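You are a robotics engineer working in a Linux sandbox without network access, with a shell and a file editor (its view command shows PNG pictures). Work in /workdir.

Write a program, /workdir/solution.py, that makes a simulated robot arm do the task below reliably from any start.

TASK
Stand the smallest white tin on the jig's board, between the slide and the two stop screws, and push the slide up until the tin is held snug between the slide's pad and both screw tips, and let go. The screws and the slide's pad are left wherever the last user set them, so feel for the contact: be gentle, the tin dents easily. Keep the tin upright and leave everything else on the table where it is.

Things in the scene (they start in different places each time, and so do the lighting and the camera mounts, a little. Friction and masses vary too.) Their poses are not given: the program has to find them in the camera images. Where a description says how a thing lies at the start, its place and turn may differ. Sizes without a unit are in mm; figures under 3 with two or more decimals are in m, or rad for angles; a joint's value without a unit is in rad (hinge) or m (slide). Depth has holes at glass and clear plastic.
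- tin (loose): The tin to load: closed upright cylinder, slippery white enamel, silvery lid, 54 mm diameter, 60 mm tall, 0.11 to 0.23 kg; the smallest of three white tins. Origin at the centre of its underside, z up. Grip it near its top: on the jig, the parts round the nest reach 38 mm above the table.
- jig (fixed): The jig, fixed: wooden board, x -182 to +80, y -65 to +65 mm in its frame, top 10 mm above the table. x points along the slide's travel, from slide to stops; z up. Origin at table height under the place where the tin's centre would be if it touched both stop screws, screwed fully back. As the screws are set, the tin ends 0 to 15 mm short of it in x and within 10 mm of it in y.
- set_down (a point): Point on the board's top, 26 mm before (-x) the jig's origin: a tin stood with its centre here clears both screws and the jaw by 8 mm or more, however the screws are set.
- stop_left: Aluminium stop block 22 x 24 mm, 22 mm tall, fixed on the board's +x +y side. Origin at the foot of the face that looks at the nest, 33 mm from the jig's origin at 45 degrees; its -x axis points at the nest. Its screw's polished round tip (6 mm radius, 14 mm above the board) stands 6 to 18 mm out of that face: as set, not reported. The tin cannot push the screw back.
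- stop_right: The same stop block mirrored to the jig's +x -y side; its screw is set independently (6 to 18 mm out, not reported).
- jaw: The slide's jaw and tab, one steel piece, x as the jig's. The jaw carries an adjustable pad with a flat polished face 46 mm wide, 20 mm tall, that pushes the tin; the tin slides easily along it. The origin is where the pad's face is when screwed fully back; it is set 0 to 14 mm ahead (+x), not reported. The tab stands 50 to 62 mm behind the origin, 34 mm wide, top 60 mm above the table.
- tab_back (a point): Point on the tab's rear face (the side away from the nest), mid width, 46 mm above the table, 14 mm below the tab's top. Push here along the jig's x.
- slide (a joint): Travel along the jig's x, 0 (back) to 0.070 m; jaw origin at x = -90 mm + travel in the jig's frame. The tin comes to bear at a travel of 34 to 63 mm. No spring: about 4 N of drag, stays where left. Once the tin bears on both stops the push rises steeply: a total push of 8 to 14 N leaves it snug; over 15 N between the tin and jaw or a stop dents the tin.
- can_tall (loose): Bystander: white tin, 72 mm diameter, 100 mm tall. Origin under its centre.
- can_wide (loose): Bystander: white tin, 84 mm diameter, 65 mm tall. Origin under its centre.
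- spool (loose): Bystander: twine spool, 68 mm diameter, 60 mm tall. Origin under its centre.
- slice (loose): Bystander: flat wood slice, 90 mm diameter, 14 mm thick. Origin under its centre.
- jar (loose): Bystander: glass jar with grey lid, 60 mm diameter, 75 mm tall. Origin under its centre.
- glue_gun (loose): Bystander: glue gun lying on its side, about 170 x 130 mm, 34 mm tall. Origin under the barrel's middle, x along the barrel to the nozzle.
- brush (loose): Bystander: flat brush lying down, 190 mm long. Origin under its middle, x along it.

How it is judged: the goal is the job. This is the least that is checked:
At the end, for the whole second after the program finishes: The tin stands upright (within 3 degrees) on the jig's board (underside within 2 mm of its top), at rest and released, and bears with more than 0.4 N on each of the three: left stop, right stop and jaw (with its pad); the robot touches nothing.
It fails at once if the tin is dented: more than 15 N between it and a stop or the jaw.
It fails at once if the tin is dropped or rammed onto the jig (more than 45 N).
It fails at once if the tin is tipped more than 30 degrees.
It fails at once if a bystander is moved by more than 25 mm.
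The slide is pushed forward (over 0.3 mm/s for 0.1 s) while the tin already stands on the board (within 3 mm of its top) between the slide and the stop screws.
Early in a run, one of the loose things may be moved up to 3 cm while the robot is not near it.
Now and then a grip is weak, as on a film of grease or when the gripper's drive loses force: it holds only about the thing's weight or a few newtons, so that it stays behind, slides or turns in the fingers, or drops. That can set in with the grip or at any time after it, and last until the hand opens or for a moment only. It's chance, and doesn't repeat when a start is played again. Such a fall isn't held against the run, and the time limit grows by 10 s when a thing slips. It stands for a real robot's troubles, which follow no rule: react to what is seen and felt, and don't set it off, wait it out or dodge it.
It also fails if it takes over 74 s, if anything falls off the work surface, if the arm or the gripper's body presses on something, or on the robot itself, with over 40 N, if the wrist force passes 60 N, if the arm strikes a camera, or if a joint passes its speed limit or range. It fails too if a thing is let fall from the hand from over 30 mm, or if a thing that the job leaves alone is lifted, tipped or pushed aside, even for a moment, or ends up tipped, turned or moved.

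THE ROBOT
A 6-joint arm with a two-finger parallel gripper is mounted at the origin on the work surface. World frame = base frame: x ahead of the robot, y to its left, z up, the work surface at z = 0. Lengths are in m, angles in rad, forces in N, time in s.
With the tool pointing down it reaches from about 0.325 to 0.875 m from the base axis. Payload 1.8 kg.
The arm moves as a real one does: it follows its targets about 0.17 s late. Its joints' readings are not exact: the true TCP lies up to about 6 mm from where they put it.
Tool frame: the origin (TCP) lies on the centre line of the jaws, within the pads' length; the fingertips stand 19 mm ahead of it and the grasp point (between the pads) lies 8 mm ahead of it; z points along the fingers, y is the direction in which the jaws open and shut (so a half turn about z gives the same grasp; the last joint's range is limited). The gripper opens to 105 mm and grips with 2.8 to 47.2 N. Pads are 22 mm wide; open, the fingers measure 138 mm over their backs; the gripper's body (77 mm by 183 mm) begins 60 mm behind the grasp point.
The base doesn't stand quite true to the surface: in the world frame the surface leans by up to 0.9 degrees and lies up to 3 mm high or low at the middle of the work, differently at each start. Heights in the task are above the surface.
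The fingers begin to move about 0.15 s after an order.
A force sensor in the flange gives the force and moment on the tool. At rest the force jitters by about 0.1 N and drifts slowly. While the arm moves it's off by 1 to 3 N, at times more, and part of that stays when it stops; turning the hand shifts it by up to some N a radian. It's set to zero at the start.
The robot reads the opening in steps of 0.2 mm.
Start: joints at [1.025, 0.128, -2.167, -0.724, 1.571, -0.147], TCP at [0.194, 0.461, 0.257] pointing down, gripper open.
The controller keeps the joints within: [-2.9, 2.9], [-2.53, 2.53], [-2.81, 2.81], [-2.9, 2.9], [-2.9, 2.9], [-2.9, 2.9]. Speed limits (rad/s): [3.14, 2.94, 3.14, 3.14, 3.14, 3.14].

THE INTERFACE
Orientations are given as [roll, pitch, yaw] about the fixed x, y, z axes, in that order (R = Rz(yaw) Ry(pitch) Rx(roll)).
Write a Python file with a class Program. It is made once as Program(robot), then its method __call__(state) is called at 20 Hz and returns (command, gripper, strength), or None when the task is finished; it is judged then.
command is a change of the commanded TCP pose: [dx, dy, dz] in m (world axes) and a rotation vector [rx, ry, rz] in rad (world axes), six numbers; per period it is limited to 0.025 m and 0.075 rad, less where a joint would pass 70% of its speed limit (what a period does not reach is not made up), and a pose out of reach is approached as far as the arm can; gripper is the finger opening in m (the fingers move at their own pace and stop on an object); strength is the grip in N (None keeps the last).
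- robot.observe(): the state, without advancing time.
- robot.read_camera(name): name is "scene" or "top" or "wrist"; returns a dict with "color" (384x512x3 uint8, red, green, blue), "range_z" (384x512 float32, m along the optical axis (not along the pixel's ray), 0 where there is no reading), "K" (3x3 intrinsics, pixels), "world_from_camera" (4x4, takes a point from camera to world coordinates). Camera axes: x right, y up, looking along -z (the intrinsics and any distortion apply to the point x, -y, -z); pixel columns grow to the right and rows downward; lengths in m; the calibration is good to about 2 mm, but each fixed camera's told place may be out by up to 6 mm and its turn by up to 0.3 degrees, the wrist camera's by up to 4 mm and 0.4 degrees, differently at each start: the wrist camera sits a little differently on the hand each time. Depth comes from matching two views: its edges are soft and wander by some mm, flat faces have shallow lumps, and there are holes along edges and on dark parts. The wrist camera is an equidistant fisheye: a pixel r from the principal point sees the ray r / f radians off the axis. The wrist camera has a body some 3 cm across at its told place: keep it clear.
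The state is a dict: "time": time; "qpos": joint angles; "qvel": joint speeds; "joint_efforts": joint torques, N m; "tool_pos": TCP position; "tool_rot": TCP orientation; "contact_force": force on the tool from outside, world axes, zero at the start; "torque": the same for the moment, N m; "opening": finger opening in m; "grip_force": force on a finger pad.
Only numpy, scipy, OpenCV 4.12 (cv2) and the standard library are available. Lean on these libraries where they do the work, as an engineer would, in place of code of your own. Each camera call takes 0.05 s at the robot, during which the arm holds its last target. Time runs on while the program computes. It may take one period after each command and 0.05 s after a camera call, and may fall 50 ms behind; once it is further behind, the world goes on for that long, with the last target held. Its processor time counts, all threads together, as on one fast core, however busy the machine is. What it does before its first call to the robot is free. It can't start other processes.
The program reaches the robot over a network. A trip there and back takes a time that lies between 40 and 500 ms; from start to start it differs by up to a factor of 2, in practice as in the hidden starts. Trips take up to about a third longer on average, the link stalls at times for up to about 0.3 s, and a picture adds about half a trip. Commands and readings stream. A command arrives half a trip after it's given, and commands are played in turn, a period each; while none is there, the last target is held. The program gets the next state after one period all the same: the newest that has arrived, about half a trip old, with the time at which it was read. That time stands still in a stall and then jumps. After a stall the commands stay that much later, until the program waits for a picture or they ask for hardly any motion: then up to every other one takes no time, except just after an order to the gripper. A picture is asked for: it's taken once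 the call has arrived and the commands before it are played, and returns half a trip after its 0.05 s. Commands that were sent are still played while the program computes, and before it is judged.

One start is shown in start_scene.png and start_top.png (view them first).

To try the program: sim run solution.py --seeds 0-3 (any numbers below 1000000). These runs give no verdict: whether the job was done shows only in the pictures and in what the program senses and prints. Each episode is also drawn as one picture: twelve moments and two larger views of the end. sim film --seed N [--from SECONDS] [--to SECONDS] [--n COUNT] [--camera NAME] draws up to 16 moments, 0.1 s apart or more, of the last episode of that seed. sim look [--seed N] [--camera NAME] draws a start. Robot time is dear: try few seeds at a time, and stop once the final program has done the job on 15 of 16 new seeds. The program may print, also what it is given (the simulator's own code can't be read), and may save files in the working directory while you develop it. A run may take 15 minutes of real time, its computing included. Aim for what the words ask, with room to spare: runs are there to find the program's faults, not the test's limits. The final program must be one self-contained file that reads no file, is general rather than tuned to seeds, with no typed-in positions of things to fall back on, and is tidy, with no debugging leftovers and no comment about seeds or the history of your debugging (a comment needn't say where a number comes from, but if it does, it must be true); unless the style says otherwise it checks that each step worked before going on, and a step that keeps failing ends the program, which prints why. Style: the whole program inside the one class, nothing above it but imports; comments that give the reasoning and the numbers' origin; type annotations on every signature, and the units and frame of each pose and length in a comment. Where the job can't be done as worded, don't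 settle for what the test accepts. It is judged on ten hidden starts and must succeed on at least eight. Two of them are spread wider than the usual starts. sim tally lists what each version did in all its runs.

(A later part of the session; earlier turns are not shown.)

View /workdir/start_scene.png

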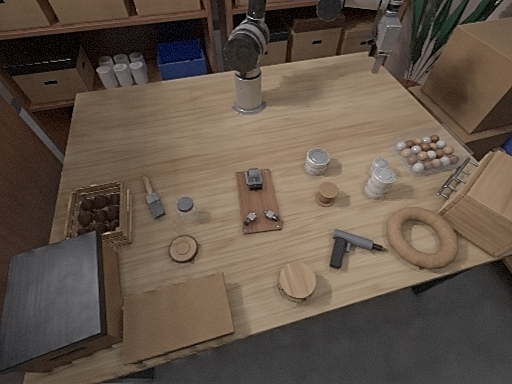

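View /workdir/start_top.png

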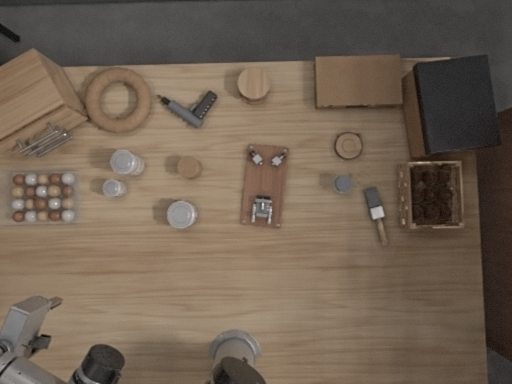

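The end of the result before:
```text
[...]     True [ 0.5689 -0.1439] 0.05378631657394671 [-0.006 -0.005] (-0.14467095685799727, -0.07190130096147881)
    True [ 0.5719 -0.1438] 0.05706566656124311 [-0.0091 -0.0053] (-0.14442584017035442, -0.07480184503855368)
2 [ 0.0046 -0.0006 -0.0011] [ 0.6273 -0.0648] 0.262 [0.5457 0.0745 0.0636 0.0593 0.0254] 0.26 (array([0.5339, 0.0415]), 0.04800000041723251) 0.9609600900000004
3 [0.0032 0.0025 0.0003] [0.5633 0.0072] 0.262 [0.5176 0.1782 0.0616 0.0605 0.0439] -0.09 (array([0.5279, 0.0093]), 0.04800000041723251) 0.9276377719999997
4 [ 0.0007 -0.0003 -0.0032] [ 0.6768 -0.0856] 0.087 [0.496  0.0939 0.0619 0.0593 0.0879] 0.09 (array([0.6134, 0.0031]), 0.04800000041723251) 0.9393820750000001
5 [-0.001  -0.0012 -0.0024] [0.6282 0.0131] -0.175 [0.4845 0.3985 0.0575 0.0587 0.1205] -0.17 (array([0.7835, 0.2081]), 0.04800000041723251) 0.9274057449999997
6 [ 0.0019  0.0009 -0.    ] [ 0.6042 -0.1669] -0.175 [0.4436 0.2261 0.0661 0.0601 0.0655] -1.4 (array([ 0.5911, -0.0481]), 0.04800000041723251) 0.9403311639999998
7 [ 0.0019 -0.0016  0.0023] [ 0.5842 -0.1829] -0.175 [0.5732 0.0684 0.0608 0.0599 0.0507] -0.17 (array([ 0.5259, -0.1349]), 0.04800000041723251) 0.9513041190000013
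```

```bash
cd /workdir; cat > rd.sh <<'E'
cat solution.py dbg_tail.py > dbg.py; sim run dbg.py --seeds $1
E
sh rd.sh 3-3
```

```text
seed 3: ran (39.76 s, 0.55 s of it while the program computed)
  peaks (forces smoothed over 0.04 s; joint_speed as a share of its limit): {'wrist_N': 12.46, 'joint_speed': 0.4}
  printed:
    0.0 calibrate_wrist_camera [ 0.0012 -0.0003  0.0015]
    0.0 match_jig (None, array([ 0.5728, -0.1496]), 0.08726646259971647, array([ 0.0144,  0.001 , -0.0079]))
    0.0 find_tin (array([0.4267, 0.2856, 0.0595, 0.061 , 0.0375]), array([-0.1076,  0.4462]))
    3.8 fit_board (True, array([ 0.5685, -0.1436]), 0.05634910145806525, array([ 0.0084,  0.0104, -0.0075]))
    3.8 find_seat [-0.0059 -0.0061]
    6.1 find_tin (array([0.4406, 0.2806, 0.0567, 0.0606, 0.0076]), array([-0.1039,  0.4307]))
    6.1 grasp_yaw -0.9908484497385324
    11.0 plan_carry (array([0.5717, 0.3447]), 0.04800000041723251)
    12.0 tin_in_hand 0.05763289450922962
    16.1 tin_in_hand 0.05749008143030341
    22.2 fit_board (True, array([ 0.5684, -0.1438]), 0.05342459271888676, array([ 0.0084,  0.0104, -0.0075]))
    22.2 find_tin (array([ 0.5455, -0.1501,  0.0661,  0.0705,  0.0081]), array([-0.0232, -0.0051]))
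    22.2 find_slide (-0.1431987169506996, -0.07214458699765787)
    PUSH 26.775 [ 0.40241285 -0.15267929  0.05430094] [0.99857325 0.05339918 0.00899068] 0.05125579996842583 [ 0.41203598 -1.79228906 -0.47724324]
    35.3 fit_board (False, array([ 0.5684, -0.1438]), 0.05342459271888676, array([ 0.0085,  0.0105, -0.0075]))
    36.3 fit_board (False, array([ 0.5684, -0.1438]), 0.05342459271888676, array([ 0.0084,  0.0105, -0.0075]))
    37.3 fit_board (False, array([ 0.5684, -0.1438]), 0.05342459271888676, array([ 0.0084,  0.0105, -0.0075]))
    38.3 fit_board (False, array([ 0.5684, -0.1438]), 0.05342459271888676, array([ 0.0082,  0.0104, -0.0074]))
    Gave up at 38.3 s: the wrist camera doesn't show the jig's board
    tag 47343006
seed 3 drawn, picture: /workdir/pics/film_10_3.png
1 run
```

View /workdir/pics/film_10_3.png

```bash
cd /workdir; cat > pl.py <<'E'
import pickle,numpy as np,sys,cv2
np.set_printoptions(precision=2,suppress=True,linewidth=200)
log,pics,ev=pickle.load(open(f'data/r{sys.argv[1]}.pkl','rb'))
a,b,k=float(sys.argv[2]),float(sys.argv[3]),int(sys.argv[4])
yaw=[e[2][2] for e in ev if e[1]=='fit_board'][0];M=np.array([[np.cos(yaw),np.sin(yaw),0],[-np.sin(yaw),np.cos(yaw),0],[0,0,1]])
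L=[l for l in log if a<=l[0]['time']<=b];p0=L[0][1]
for st,t,o in L[::k]: print(f"{st['time']:.2f}",M@(t-p0)*1e3,M@(st['tool_pos']-p0)*1e3,M@st['contact_force'],round(st['opening']*1e3,1),round(st['grip_force'],1))
E
python3 pl.py 47343006 9 20 3; echo;  python3 pl.py 47343006 25.5 34.5 2; python3 - <<'E'
import pickle,cv2,numpy as np
log,pics,ev=pickle.load(open('/workdir/data/r47343006.pkl','rb'))
ims=[p[1]['color'][...,::-1] for p in pics[2:8]]
cv2.imwrite('/workdir/a.png',np.vstack([np.hstack(ims[i:i+3]) for i in (0,3)]))
E
```

View /workdir/a.png

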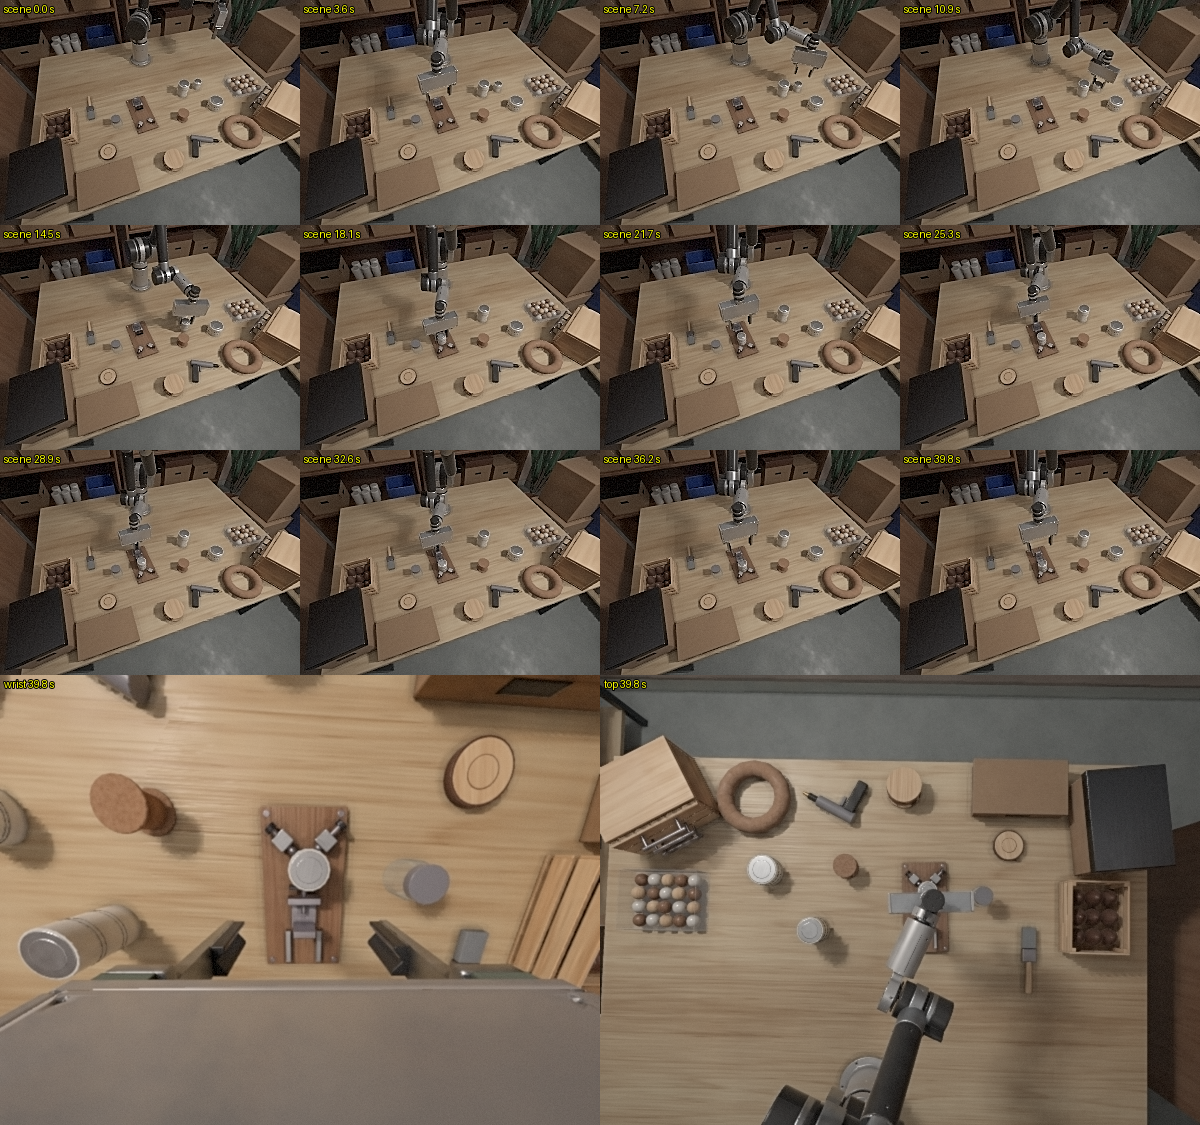

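```text
9.01 [0. 0. 0.] [0.26 0.3  0.76] [-1.02 -2.59 -0.48] 76.0 0.0
9.16 [ 0.    0.   -0.27] [0.34 0.32 0.84] [-0.81 -2.54 -0.4 ] 76.0 0.0
9.31 [-0.  -0.  -4.1] [0.34 0.34 0.86] [-1.21 -2.49 -0.39] 76.0 0.0
9.46 [  0.     0.   -11.27] [0.84 0.53 1.34] [-1.28 -2.69  0.06] 76.0 0.0
9.61 [ -0.    -0.   -19.36] [ 1.12  0.63 -1.89] [-1.28 -2.88  0.22] 76.0 0.0
9.76 [  0.    -0.   -25.64] [  0.36   0.33 -10.39] [-0.76 -2.59  0.44] 76.0 0.0
9.91 [  0.   0. -28.] [ -0.48   0.01 -19.24] [-0.83 -2.8   0.4 ] 76.0 0.0
10.06 [  0.   0. -28.] [ -1.17  -0.25 -25.66] [-1.09 -2.26 -0.37] 76.0 0.0
10.21 [  0.   0. -28.] [ -1.32  -0.32 -27.91] [-0.95 -2.73 -0.17] 76.0 0.0
10.36 [  0.   0. -28.] [ -1.07  -0.23 -27.71] [-0.91 -3.15 -0.12] 76.0 0.0
10.51 [  0.   0. -28.] [ -1.02  -0.21 -27.65] [-0.86 -3.   -0.18] 76.0 0.0
10.66 [  0.   0. -28.] [ -1.03  -0.2  -27.66] [-1.07 -2.98  0.05] 62.7 0.0
10.81 [  0.   0. -28.] [ -0.06   0.18 -27.16] [-1.16 -2.69 -2.11] 53.7 14.0
10.96 [ -0.    -0.   -27.19] [  0.15   0.27 -27.05] [-1.24 -2.74 -1.91] 53.7 14.0
11.11 [ -0.     0.   -16.16] [  0.31   0.31 -26.97] [-1.09 -2.84 -2.02] 53.7 14.0
11.26 [0.   0.   1.82] [  0.33   0.33 -26.82] [-0.95 -2.81 -2.51] 53.7 14.0
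11.41 [ 0.   0.  16.2] [ -0.25   0.1  -18.5 ] [-0.87 -2.24 -3.37] 53.7 14.0
11.56 [ 0.    0.   19.37] [1.75 0.88 2.02] [-1.06 -2.4  -2.14] 53.7 14.0
11.71 [ 0.    0.   19.37] [ 1.76  0.89 16.53] [-1.14 -2.05 -1.55] 53.7 14.0
11.86 [ 0.    0.   19.37] [ 1.05  0.61 20.25] [-0.74 -2.76 -2.64] 53.7 14.0
12.18 [ 0.51  0.21 19.37] [ 0.18  0.43 19.38] [-1.05 -2.62 -2.25] 53.7 14.0
12.33 [ 3.16  1.27 19.35] [ 0.22  0.43 19.69] [-0.67 -2.7  -2.44] 53.7 14.0
12.48 [ 7.94  2.92 19.32] [ 0.26  0.45 19.77] [-1.17 -2.66 -2.68] 53.7 14.0
12.63 [14.59  4.65 19.27] [ 4.56  2.14 21.96] [-0.92 -2.8  -2.35] 53.7 14.0
12.78 [22.77  5.75 19.2 ] [10.54  4.46 24.19] [-1.22 -2.67 -1.92] 53.7 14.0
12.93 [32.05  5.4  19.13] [16.61  6.19 22.09] [-0.5  -2.05 -2.55] 53.7 14.0
13.08 [41.97  2.7  19.04] [24.74  6.38 20.44] [-1.17 -2.72 -2.25] 53.7 14.0
13.23 [52.03 -3.22 18.94] [34.1   5.47 20.17] [-1.42 -3.01 -2.35] 53.7 14.0
13.38 [ 61.76 -13.12  18.83] [43.98  2.26 20.12] [-0.54 -2.97 -1.49] 53.7 14.0
13.53 [ 70.72 -27.62  18.71] [53.91 -4.25 19.98] [-1.19 -2.51 -3.22] 53.7 14.0
13.68 [ 78.55 -47.07  18.59] [ 63.44 -14.85  19.81] [-0.53 -2.38 -2.02] 53.7 14.0
13.83 [ 84.96 -71.58  18.47] [ 72.22 -30.06  19.67] [ 0.25 -2.19 -1.97] 53.7 14.0
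13.98 [  89.78 -100.92   18.34] [ 80.41 -50.11  19.61] [-1.36 -1.57 -2.04] 53.7 14.0
14.13 [  92.93 -134.55   18.22] [ 88.98 -74.86  19.47] [-0.84 -1.23 -1.28] 53.7 14.0
14.28 [  94.47 -171.62   18.1 ] [  92.72 -105.1    16.44] [ 0.6  -1.51 -2.03] 53.7 14.0
14.43 [  94.53 -211.     17.99] [  95.14 -139.37   14.49] [ 0.66 -0.64 -2.2 ] 53.7 14.0
14.58 [  93.34 -251.34   17.88] [  96.74 -176.81   14.68] [ 0.48 -2.45 -1.76] 53.7 14.0
14.73 [  91.22 -291.14   17.78] [  96.78 -216.39   14.7 ] [-0.17 -1.17 -1.36] 53.7 14.0
14.88 [  88.51 -328.83   17.7 ] [  95.52 -256.72   14.63] [-0.83 -1.88 -1.63] 53.7 14.0
15.03 [  85.56 -362.84   17.62] [  93.3  -296.3    14.57] [-0.13 -2.24 -2.98] 53.7 14.0
15.18 [  82.75 -391.72   17.56] [  89.28 -333.17   14.56] [ 0.69 -1.19 -1.24] 53.7 14.0
15.33 [  80.38 -414.2    17.52] [  84.56 -365.84   15.16] [ 0.18 -1.51 -2.97] 53.7 14.0
15.48 [  78.71 -429.28   17.49] [  83.06 -394.11   17.95] [ 0.54 -1.64 -1.95] 53.7 14.0
15.63 [  77.91 -436.27   17.48] [  80.94 -415.69   18.91] [ 1.17 -1.89 -1.55] 53.7 14.0
15.78 [  77.85 -436.74   17.48] [  79.13 -429.41   18.5 ] [ 0.7  -1.82 -2.27] 53.7 14.0
15.93 [  77.85 -436.74   17.48] [  78.29 -435.18   18.36] [ 0.02 -1.85 -1.74] 53.7 14.0
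16.08 [  77.85 -436.74   17.48] [  78.27 -435.91   18.42] [ 0.26 -1.47 -2.42] 53.7 14.0
16.38 [  77.85 -436.74   17.48] [  78.23 -436.1    18.42] [ 0.34 -1.71 -2.02] 53.7 14.0
16.52 [  77.85 -436.74   14.97] [  78.2  -436.22   18.43] [ 0.32 -1.61 -2.24] 53.7 14.0
16.68 [  77.85 -436.74    8.19] [  78.07 -436.19   17.99] [-0.05 -1.81 -2.07] 53.7 14.0
16.82 [  77.85 -436.74   -0.83] [  77.15 -435.75   13.33] [ 0.37 -1.69 -2.62] 53.7 14.0
16.98 [  77.85 -436.74   -9.38] [  78.19 -436.26    6.95] [ 0.5  -1.4  -1.74] 53.7 14.0
17.12 [  77.85 -436.74  -14.9 ] [  78.48 -436.42   -1.86] [ 0.54 -1.98 -2.1 ] 53.7 14.0
17.27 [  77.85 -436.74  -16.03] [  78.41 -436.37   -9.85] [ 0.55 -2.27 -2.91] 53.7 14.0
17.43 [  77.85 -436.74  -16.03] [  78.3  -436.33  -14.38] [-0.19 -1.74 -2.09] 53.7 14.0
17.57 [  77.85 -436.74  -16.03] [  78.6  -436.48  -14.73] [ 0.12 -1.49 -1.97] 53.7 14.0
17.73 [  77.85 -436.74  -16.03] [  78.72 -436.53  -14.61] [ 0.46 -1.68 -2.03] 53.7 14.0
17.88 [  77.85 -436.74  -16.53] [  78.74 -436.54  -14.57] [ 0.4  -1.74 -1.97] 53.7 14.0
18.02 [  77.85 -436.74  -17.28] [  78.78 -436.56  -14.53] [ 0.52 -1.65 -2.05] 53.7 14.0
18.18 [  77.85 -436.74  -18.03] [  78.76 -436.55  -15.12] [ 0.75 -1.74 -1.99] 53.7 14.0
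18.32 [  77.85 -436.74  -18.78] [  78.53 -436.45  -16.37] [ 0.72 -1.64 -1.69] 53.7 14.0
18.48 [  77.85 -436.74  -19.53] [  78.51 -436.43  -17.11] [ 0.63 -1.85 -2.22] 53.7 14.0
18.62 [  77.85 -436.74  -20.28] [  78.47 -436.43  -17.83] [ 0.4  -1.72 -1.38] 53.7 14.0
18.77 [  77.85 -436.74  -20.53] [  78.8  -436.57  -18.04] [-0.39 -1.37  3.09] 53.7 14.0
18.93 [  77.85 -436.74  -20.53] [  79.15 -436.74  -18.07] [-1.38 -0.62  7.99] 53.7 14.0
19.07 [  77.85 -436.74  -20.53] [  79.22 -436.77  -18.08] [-1.44 -0.55  7.84] 53.7 14.0
19.23 [  77.85 -436.74  -20.53] [  79.25 -436.77  -18.08] [-1.59 -0.92  7.73] 53.7 14.0
19.38 [  77.85 -436.74  -20.53] [  79.25 -436.77  -18.06] [-1.53 -0.63  8.28] 53.7 14.0
19.52 [  77.85 -436.74  -20.53] [  79.24 -436.79  -18.08] [-1.45 -0.89  8.03] 53.7 14.0
19.68 [  77.85 -436.74  -20.53] [  79.24 -436.79  -18.07] [-1.37 -0.58  8.2 ] 53.7 14.0
19.82 [  77.85 -436.74  -20.53] [  79.22 -436.78  -18.1 ] [-1.34 -0.76  8.13] 53.7 14.0
19.98 [  77.85 -436.74  -20.53] [  79.22 -436.77  -18.1 ] [-1.42 -0.63  8.32] 53.7 14.0

25.52 [0. 0. 0.] [-1.22  1.56  0.62] [ 0.18 -1.49 -0.28] 0.4 0.0
25.62 [0. 0. 0.] [-0.29  0.94  0.96] [ 0.28 -1.87  0.15] 0.4 0.0
25.73 [ 0.58 -0.    0.01] [-0.09  0.28  1.11] [ 0.01 -1.61 -0.23] 0.4 0.0
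25.82 [ 2.07 -0.01  0.02] [-0.01 -0.02  1.18] [ 0.4  -1.53 -0.14] 0.4 0.0
25.93 [ 3.75 -0.01  0.03] [ 0.39 -0.3   1.32] [ 0.41 -1.5  -0.12] 0.4 0.0
26.02 [ 4.85 -0.01  0.04] [ 1.58 -1.1   1.78] [ 0.35 -1.3  -0.83] 0.4 0.0
26.12 [ 5.   -0.01  0.04] [ 3.29 -2.24  2.34] [ 0.34 -1.12  0.21] 0.4 0.0
26.23 [ 5.   -0.01  0.04] [ 3.73 -2.53  1.43] [ 0.46 -1.56 -0.54] 0.4 0.0
26.32 [ 5.   -0.01  0.04] [ 4.   -2.46  0.9 ] [ 0.32 -1.47 -0.21] 0.4 0.0
26.43 [ 5.   -0.01  0.04] [ 4.37 -1.42  0.56] [ 0.26 -1.99 -0.23] 0.4 0.0
26.52 [ 5.   -0.01  0.04] [ 4.66 -0.5   0.38] [ 0.05 -1.57 -0.52] 0.4 0.0
26.62 [ 5.   -0.01  0.04] [4.84 0.08 0.29] [ 0.14 -1.77 -0.66] 0.4 0.0
26.73 [ 5.   -0.01  0.04] [4.91 0.41 0.22] [ 0.41 -2.01 -0.37] 0.4 0.0
26.82 [ 6.2  -0.02  0.06] [4.94 0.54 0.19] [ 0.3  -1.95 -0.4 ] 0.4 0.0
26.93 [ 7.4  -0.02  0.07] [4.98 0.62 0.15] [ 0.31 -1.57 -0.31] 0.4 0.0
27.02 [ 8.6  -0.03  0.08] [ 5.44  0.66 -0.  ] [ 0.28 -1.79 -0.59] 0.4 0.0
27.12 [ 9.8  -0.03  0.09] [ 6.38  0.7  -0.19] [ 0.11 -1.7  -0.12] 0.4 0.0
27.23 [11.   -0.03  0.1 ] [ 7.51  0.73 -0.21] [ 0.39 -1.63 -0.25] 0.4 0.0
27.32 [12.2  -0.04  0.11] [8.99 0.56 0.41] [-0.07 -1.63 -0.71] 0.4 0.0
27.43 [13.4  -0.04  0.12] [9.75 0.58 0.5 ] [-3.84 -3.14 -0.45] 0.4 2.0
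27.52 [14.6  -0.04  0.13] [10.88  0.55  0.52] [-4.28 -2.4  -1.43] 0.4 2.1
27.62 [15.8  -0.05  0.14] [12.19  0.55  0.55] [-3.6  -2.35 -2.05] 0.4 2.1
27.73 [17.   -0.05  0.15] [13.51  0.55  0.59] [-3.62 -3.09 -2.37] 0.4 2.0
27.82 [18.2  -0.05  0.16] [14.73  0.55  0.59] [-3.97 -3.03 -3.68] 0.4 2.0
27.93 [19.4  -0.06  0.17] [15.99  0.52  0.64] [-3.56 -3.38 -4.55] 0.4 2.0
28.02 [20.6  -0.06  0.19] [17.2   0.52  0.66] [-4.28 -3.2  -5.26] 0.4 2.0
28.12 [21.8  -0.06  0.2 ] [18.5   0.53  0.76] [-4.07 -2.75 -4.98] 0.4 2.1
28.23 [23.   -0.07  0.21] [19.78  0.52  0.87] [-3.8  -2.41 -5.05] 0.4 2.1
28.32 [24.2  -0.07  0.22] [21.02  0.53  0.91] [-3.88 -1.85 -4.56] 0.4 2.0
28.43 [25.4  -0.07  0.23] [22.26  0.51  0.97] [-3.45 -1.31 -4.42] 0.4 2.0
28.52 [26.6  -0.08  0.24] [23.5   0.49  1.01] [-3.72 -1.   -4.79] 0.4 2.0
28.62 [27.8  -0.08  0.25] [24.79  0.48  1.06] [-3.43 -1.43 -4.8 ] 0.4 2.0
28.73 [29.   -0.08  0.26] [26.02  0.46  1.1 ] [-3.97 -1.02 -4.62] 0.4 2.0
28.82 [30.2  -0.09  0.27] [27.21  0.46  1.1 ] [-3.9  -0.56 -4.99] 0.4 2.0
28.93 [31.4  -0.09  0.28] [28.41  0.47  1.12] [-3.87 -1.23 -4.95] 0.4 2.0
29.02 [32.6  -0.1   0.29] [29.6   0.46  1.11] [-3.48 -0.88 -5.09] 0.4 2.0
29.12 [33.8 -0.1  0.3] [30.82  0.44  1.14] [-4.06 -1.11 -4.9 ] 0.4 2.0
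29.23 [35.   -0.1   0.31] [31.98  0.44  1.14] [-4.39 -0.86 -4.89] 0.4 2.2
29.32 [36.2  -0.11  0.33] [33.18  0.42  1.15] [-4.48 -0.97 -4.64] 0.4 2.2
29.43 [37.4  -0.11  0.34] [34.38  0.42  1.16] [-4.31 -0.76 -4.74] 0.4 2.2
29.52 [38.6  -0.11  0.35] [35.59  0.42  1.18] [-3.97 -0.96 -5.21] 0.4 2.2
29.62 [39.8  -0.12  0.36] [36.79  0.4   1.17] [-3.99 -1.11 -5.4 ] 0.4 2.2
29.73 [41.   -0.12  0.37] [38.    0.39  1.2 ] [-4.32 -0.89 -5.02] 0.4 2.2
29.82 [42.2  -0.12  0.38] [39.2   0.39  1.2 ] [-4.45 -1.09 -5.32] 0.4 2.2
29.93 [43.4  -0.13  0.39] [40.4   0.39  1.22] [-3.58 -1.73 -5.07] 0.4 2.2
30.02 [44.6  -0.13  0.4 ] [41.61  0.38  1.23] [-4.3  -1.17 -5.09] 0.4 2.2
30.12 [45.8  -0.13  0.41] [42.8   0.38  1.25] [-4.23 -1.57 -5.23] 0.4 2.2
30.23 [46.32 -0.14  0.42] [44.01  0.36  1.26] [-4.15 -1.81 -5.53] 0.4 2.2
30.32 [46.44 -0.14  0.42] [45.26  0.36  1.32] [-3.92 -1.32 -5.15] 0.4 2.2
30.43 [46.56 -0.14  0.42] [46.27  0.33  1.42] [-3.9  -1.49 -4.99] 0.4 2.2
30.52 [46.68 -0.14  0.42] [46.68  0.34  1.43] [-4.03 -1.34 -4.97] 0.4 2.2
30.62 [46.8  -0.14  0.42] [46.85  0.33  1.43] [-3.98 -1.1  -4.23] 0.4 2.2
30.73 [46.92 -0.14  0.42] [46.97  0.31  1.42] [-4.72 -1.14 -3.97] 0.4 2.4
30.82 [47.04 -0.14  0.42] [47.05  0.33  1.42] [-5.21 -0.82 -2.99] 0.4 2.7
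30.93 [47.16 -0.14  0.42] [47.1   0.32  1.41] [-6.18 -0.81 -2.34] 0.4 3.1
31.02 [47.28 -0.14  0.43] [47.15  0.34  1.39] [-6.98 -0.62 -1.37] 0.4 3.5
31.12 [47.4  -0.14  0.43] [47.19  0.33  1.37] [-7.96 -0.48 -0.6 ] 0.4 3.9
31.23 [47.52 -0.14  0.43] [47.26  0.32  1.38] [-8.66 -0.59  0.37] 0.4 4.4
31.32 [47.58 -0.14  0.43] [47.29  0.34  1.36] [-9.78 -0.55  1.73] 0.4 4.8
31.43 [47.58 -0.14  0.43] [47.33  0.33  1.36] [-10.55  -0.29   2.51] 0.4 5.3
31.52 [47.58 -0.14  0.43] [47.38  0.33  1.35] [-11.09   0.33   3.44] 0.4 5.7
31.62 [47.58 -0.14  0.43] [47.39  0.34  1.35] [-11.34   0.06   3.5 ] 0.4 5.7
31.73 [47.58 -0.14  0.43] [47.4   0.32  1.36] [-11.02   0.07   3.79] 0.4 5.8
31.82 [47.58 -0.14  0.43] [47.39  0.32  1.35] [-11.44  -0.13   3.61] 0.4 5.8
31.93 [47.58 -0.14  0.43] [47.4   0.33  1.36] [-11.55   0.12   3.59] 0.4 5.8
32.02 [47.58 -0.14  0.43] [47.39  0.33  1.35] [-11.46  -0.03   3.97] 0.4 5.8
32.12 [47.58 -0.14  0.43] [47.38  0.34  1.34] [-11.57  -0.32   3.86] 0.4 5.8
32.23 [47.58 -0.14  0.43] [47.39  0.32  1.35] [-11.56  -0.13   3.94] 0.4 5.8
32.33 [47.48 -0.14  0.43] [47.38  0.34  1.34] [-11.46  -0.09   3.66] 0.4 5.8
32.42 [46.7  -0.14  0.42] [47.38  0.31  1.35] [-11.45  -0.12   3.74] 0.4 5.8
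32.52 [45.31 -0.13  0.41] [47.4   0.34  1.35] [-11.41  -0.04   3.89] 0.4 5.8
32.62 [43.58 -0.13  0.39] [47.38  0.33  1.34] [-11.49  -0.16   3.99] 0.4 5.8
32.73 [41.84 -0.12  0.38] [47.38  0.34  1.34] [-11.56  -0.09   3.97] 0.4 5.8
32.83 [40.45 -0.12  0.36] [47.39  0.33  1.34] [-11.78  -0.16   3.8 ] 0.4 5.8
32.92 [39.68 -0.12  0.36] [47.32  0.41  1.52] [-3.07 -3.26 -3.26] 0.4 1.6
33.02 [39.58 -0.12  0.36] [46.98  0.73  2.45] [ 0.34 -1.26  0.22] 0.4 0.0
33.12 [39.58 -0.12  0.36] [44.86  1.96  2.24] [-0.11 -1.29 -0.04] 0.4 0.0
33.23 [39.58 -0.12  0.36] [42.94  2.32  1.84] [ 0.62 -1.21 -0.49] 0.4 0.0
33.33 [39.58 -0.12  0.36] [41.68  1.58  1.66] [ 0.62 -1.78 -0.21] 0.4 0.0
33.42 [39.58 -0.12  0.36] [40.92  0.94  1.58] [ 0.34 -2.26 -0.28] 0.4 0.0
33.52 [39.58 -0.12  3.22] [40.48  0.57  1.5 ] [ 0.87 -1.83 -0.08] 0.4 0.0
33.62 [39.58 -0.12 11.15] [40.23  0.42  1.46] [ 0.46 -1.85 -0.51] 0.4 0.0
33.73 [39.58 -0.12 22.34] [40.49  0.11  2.84] [ 0.89 -1.4  -1.  ] 0.4 0.0
33.83 [39.58 -0.12 34.22] [40.59 -0.    7.34] [ 0.66 -1.19 -0.74] 0.4 0.0
33.92 [39.58 -0.12 44.07] [40.36  0.1  15.73] [ 0.41 -1.87 -1.17] 0.4 0.0
34.02 [39.58 -0.12 49.63] [40.91 -0.22 27.52] [ 0.45 -2.37  0.37] 0.4 0.0
34.12 [41.86 -0.12 52.49] [41.08 -0.31 39.22] [ 0.44 -2.64  0.18] 0.4 0.0
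34.23 [58.48 -0.17 68.03] [40.91 -0.23 48.29] [ 0.7  -1.82  0.38] 0.4 0.0
34.33 [83.95 -0.25 91.83] [39.3   0.75 51.35] [ 0.31 -1.32 -0.83] 0.4 0.0
34.42 [106.35  -0.31 112.77] [42.92 -0.42 54.97] [-1.85 -1.89 -1.57] 9.4 0.0
```

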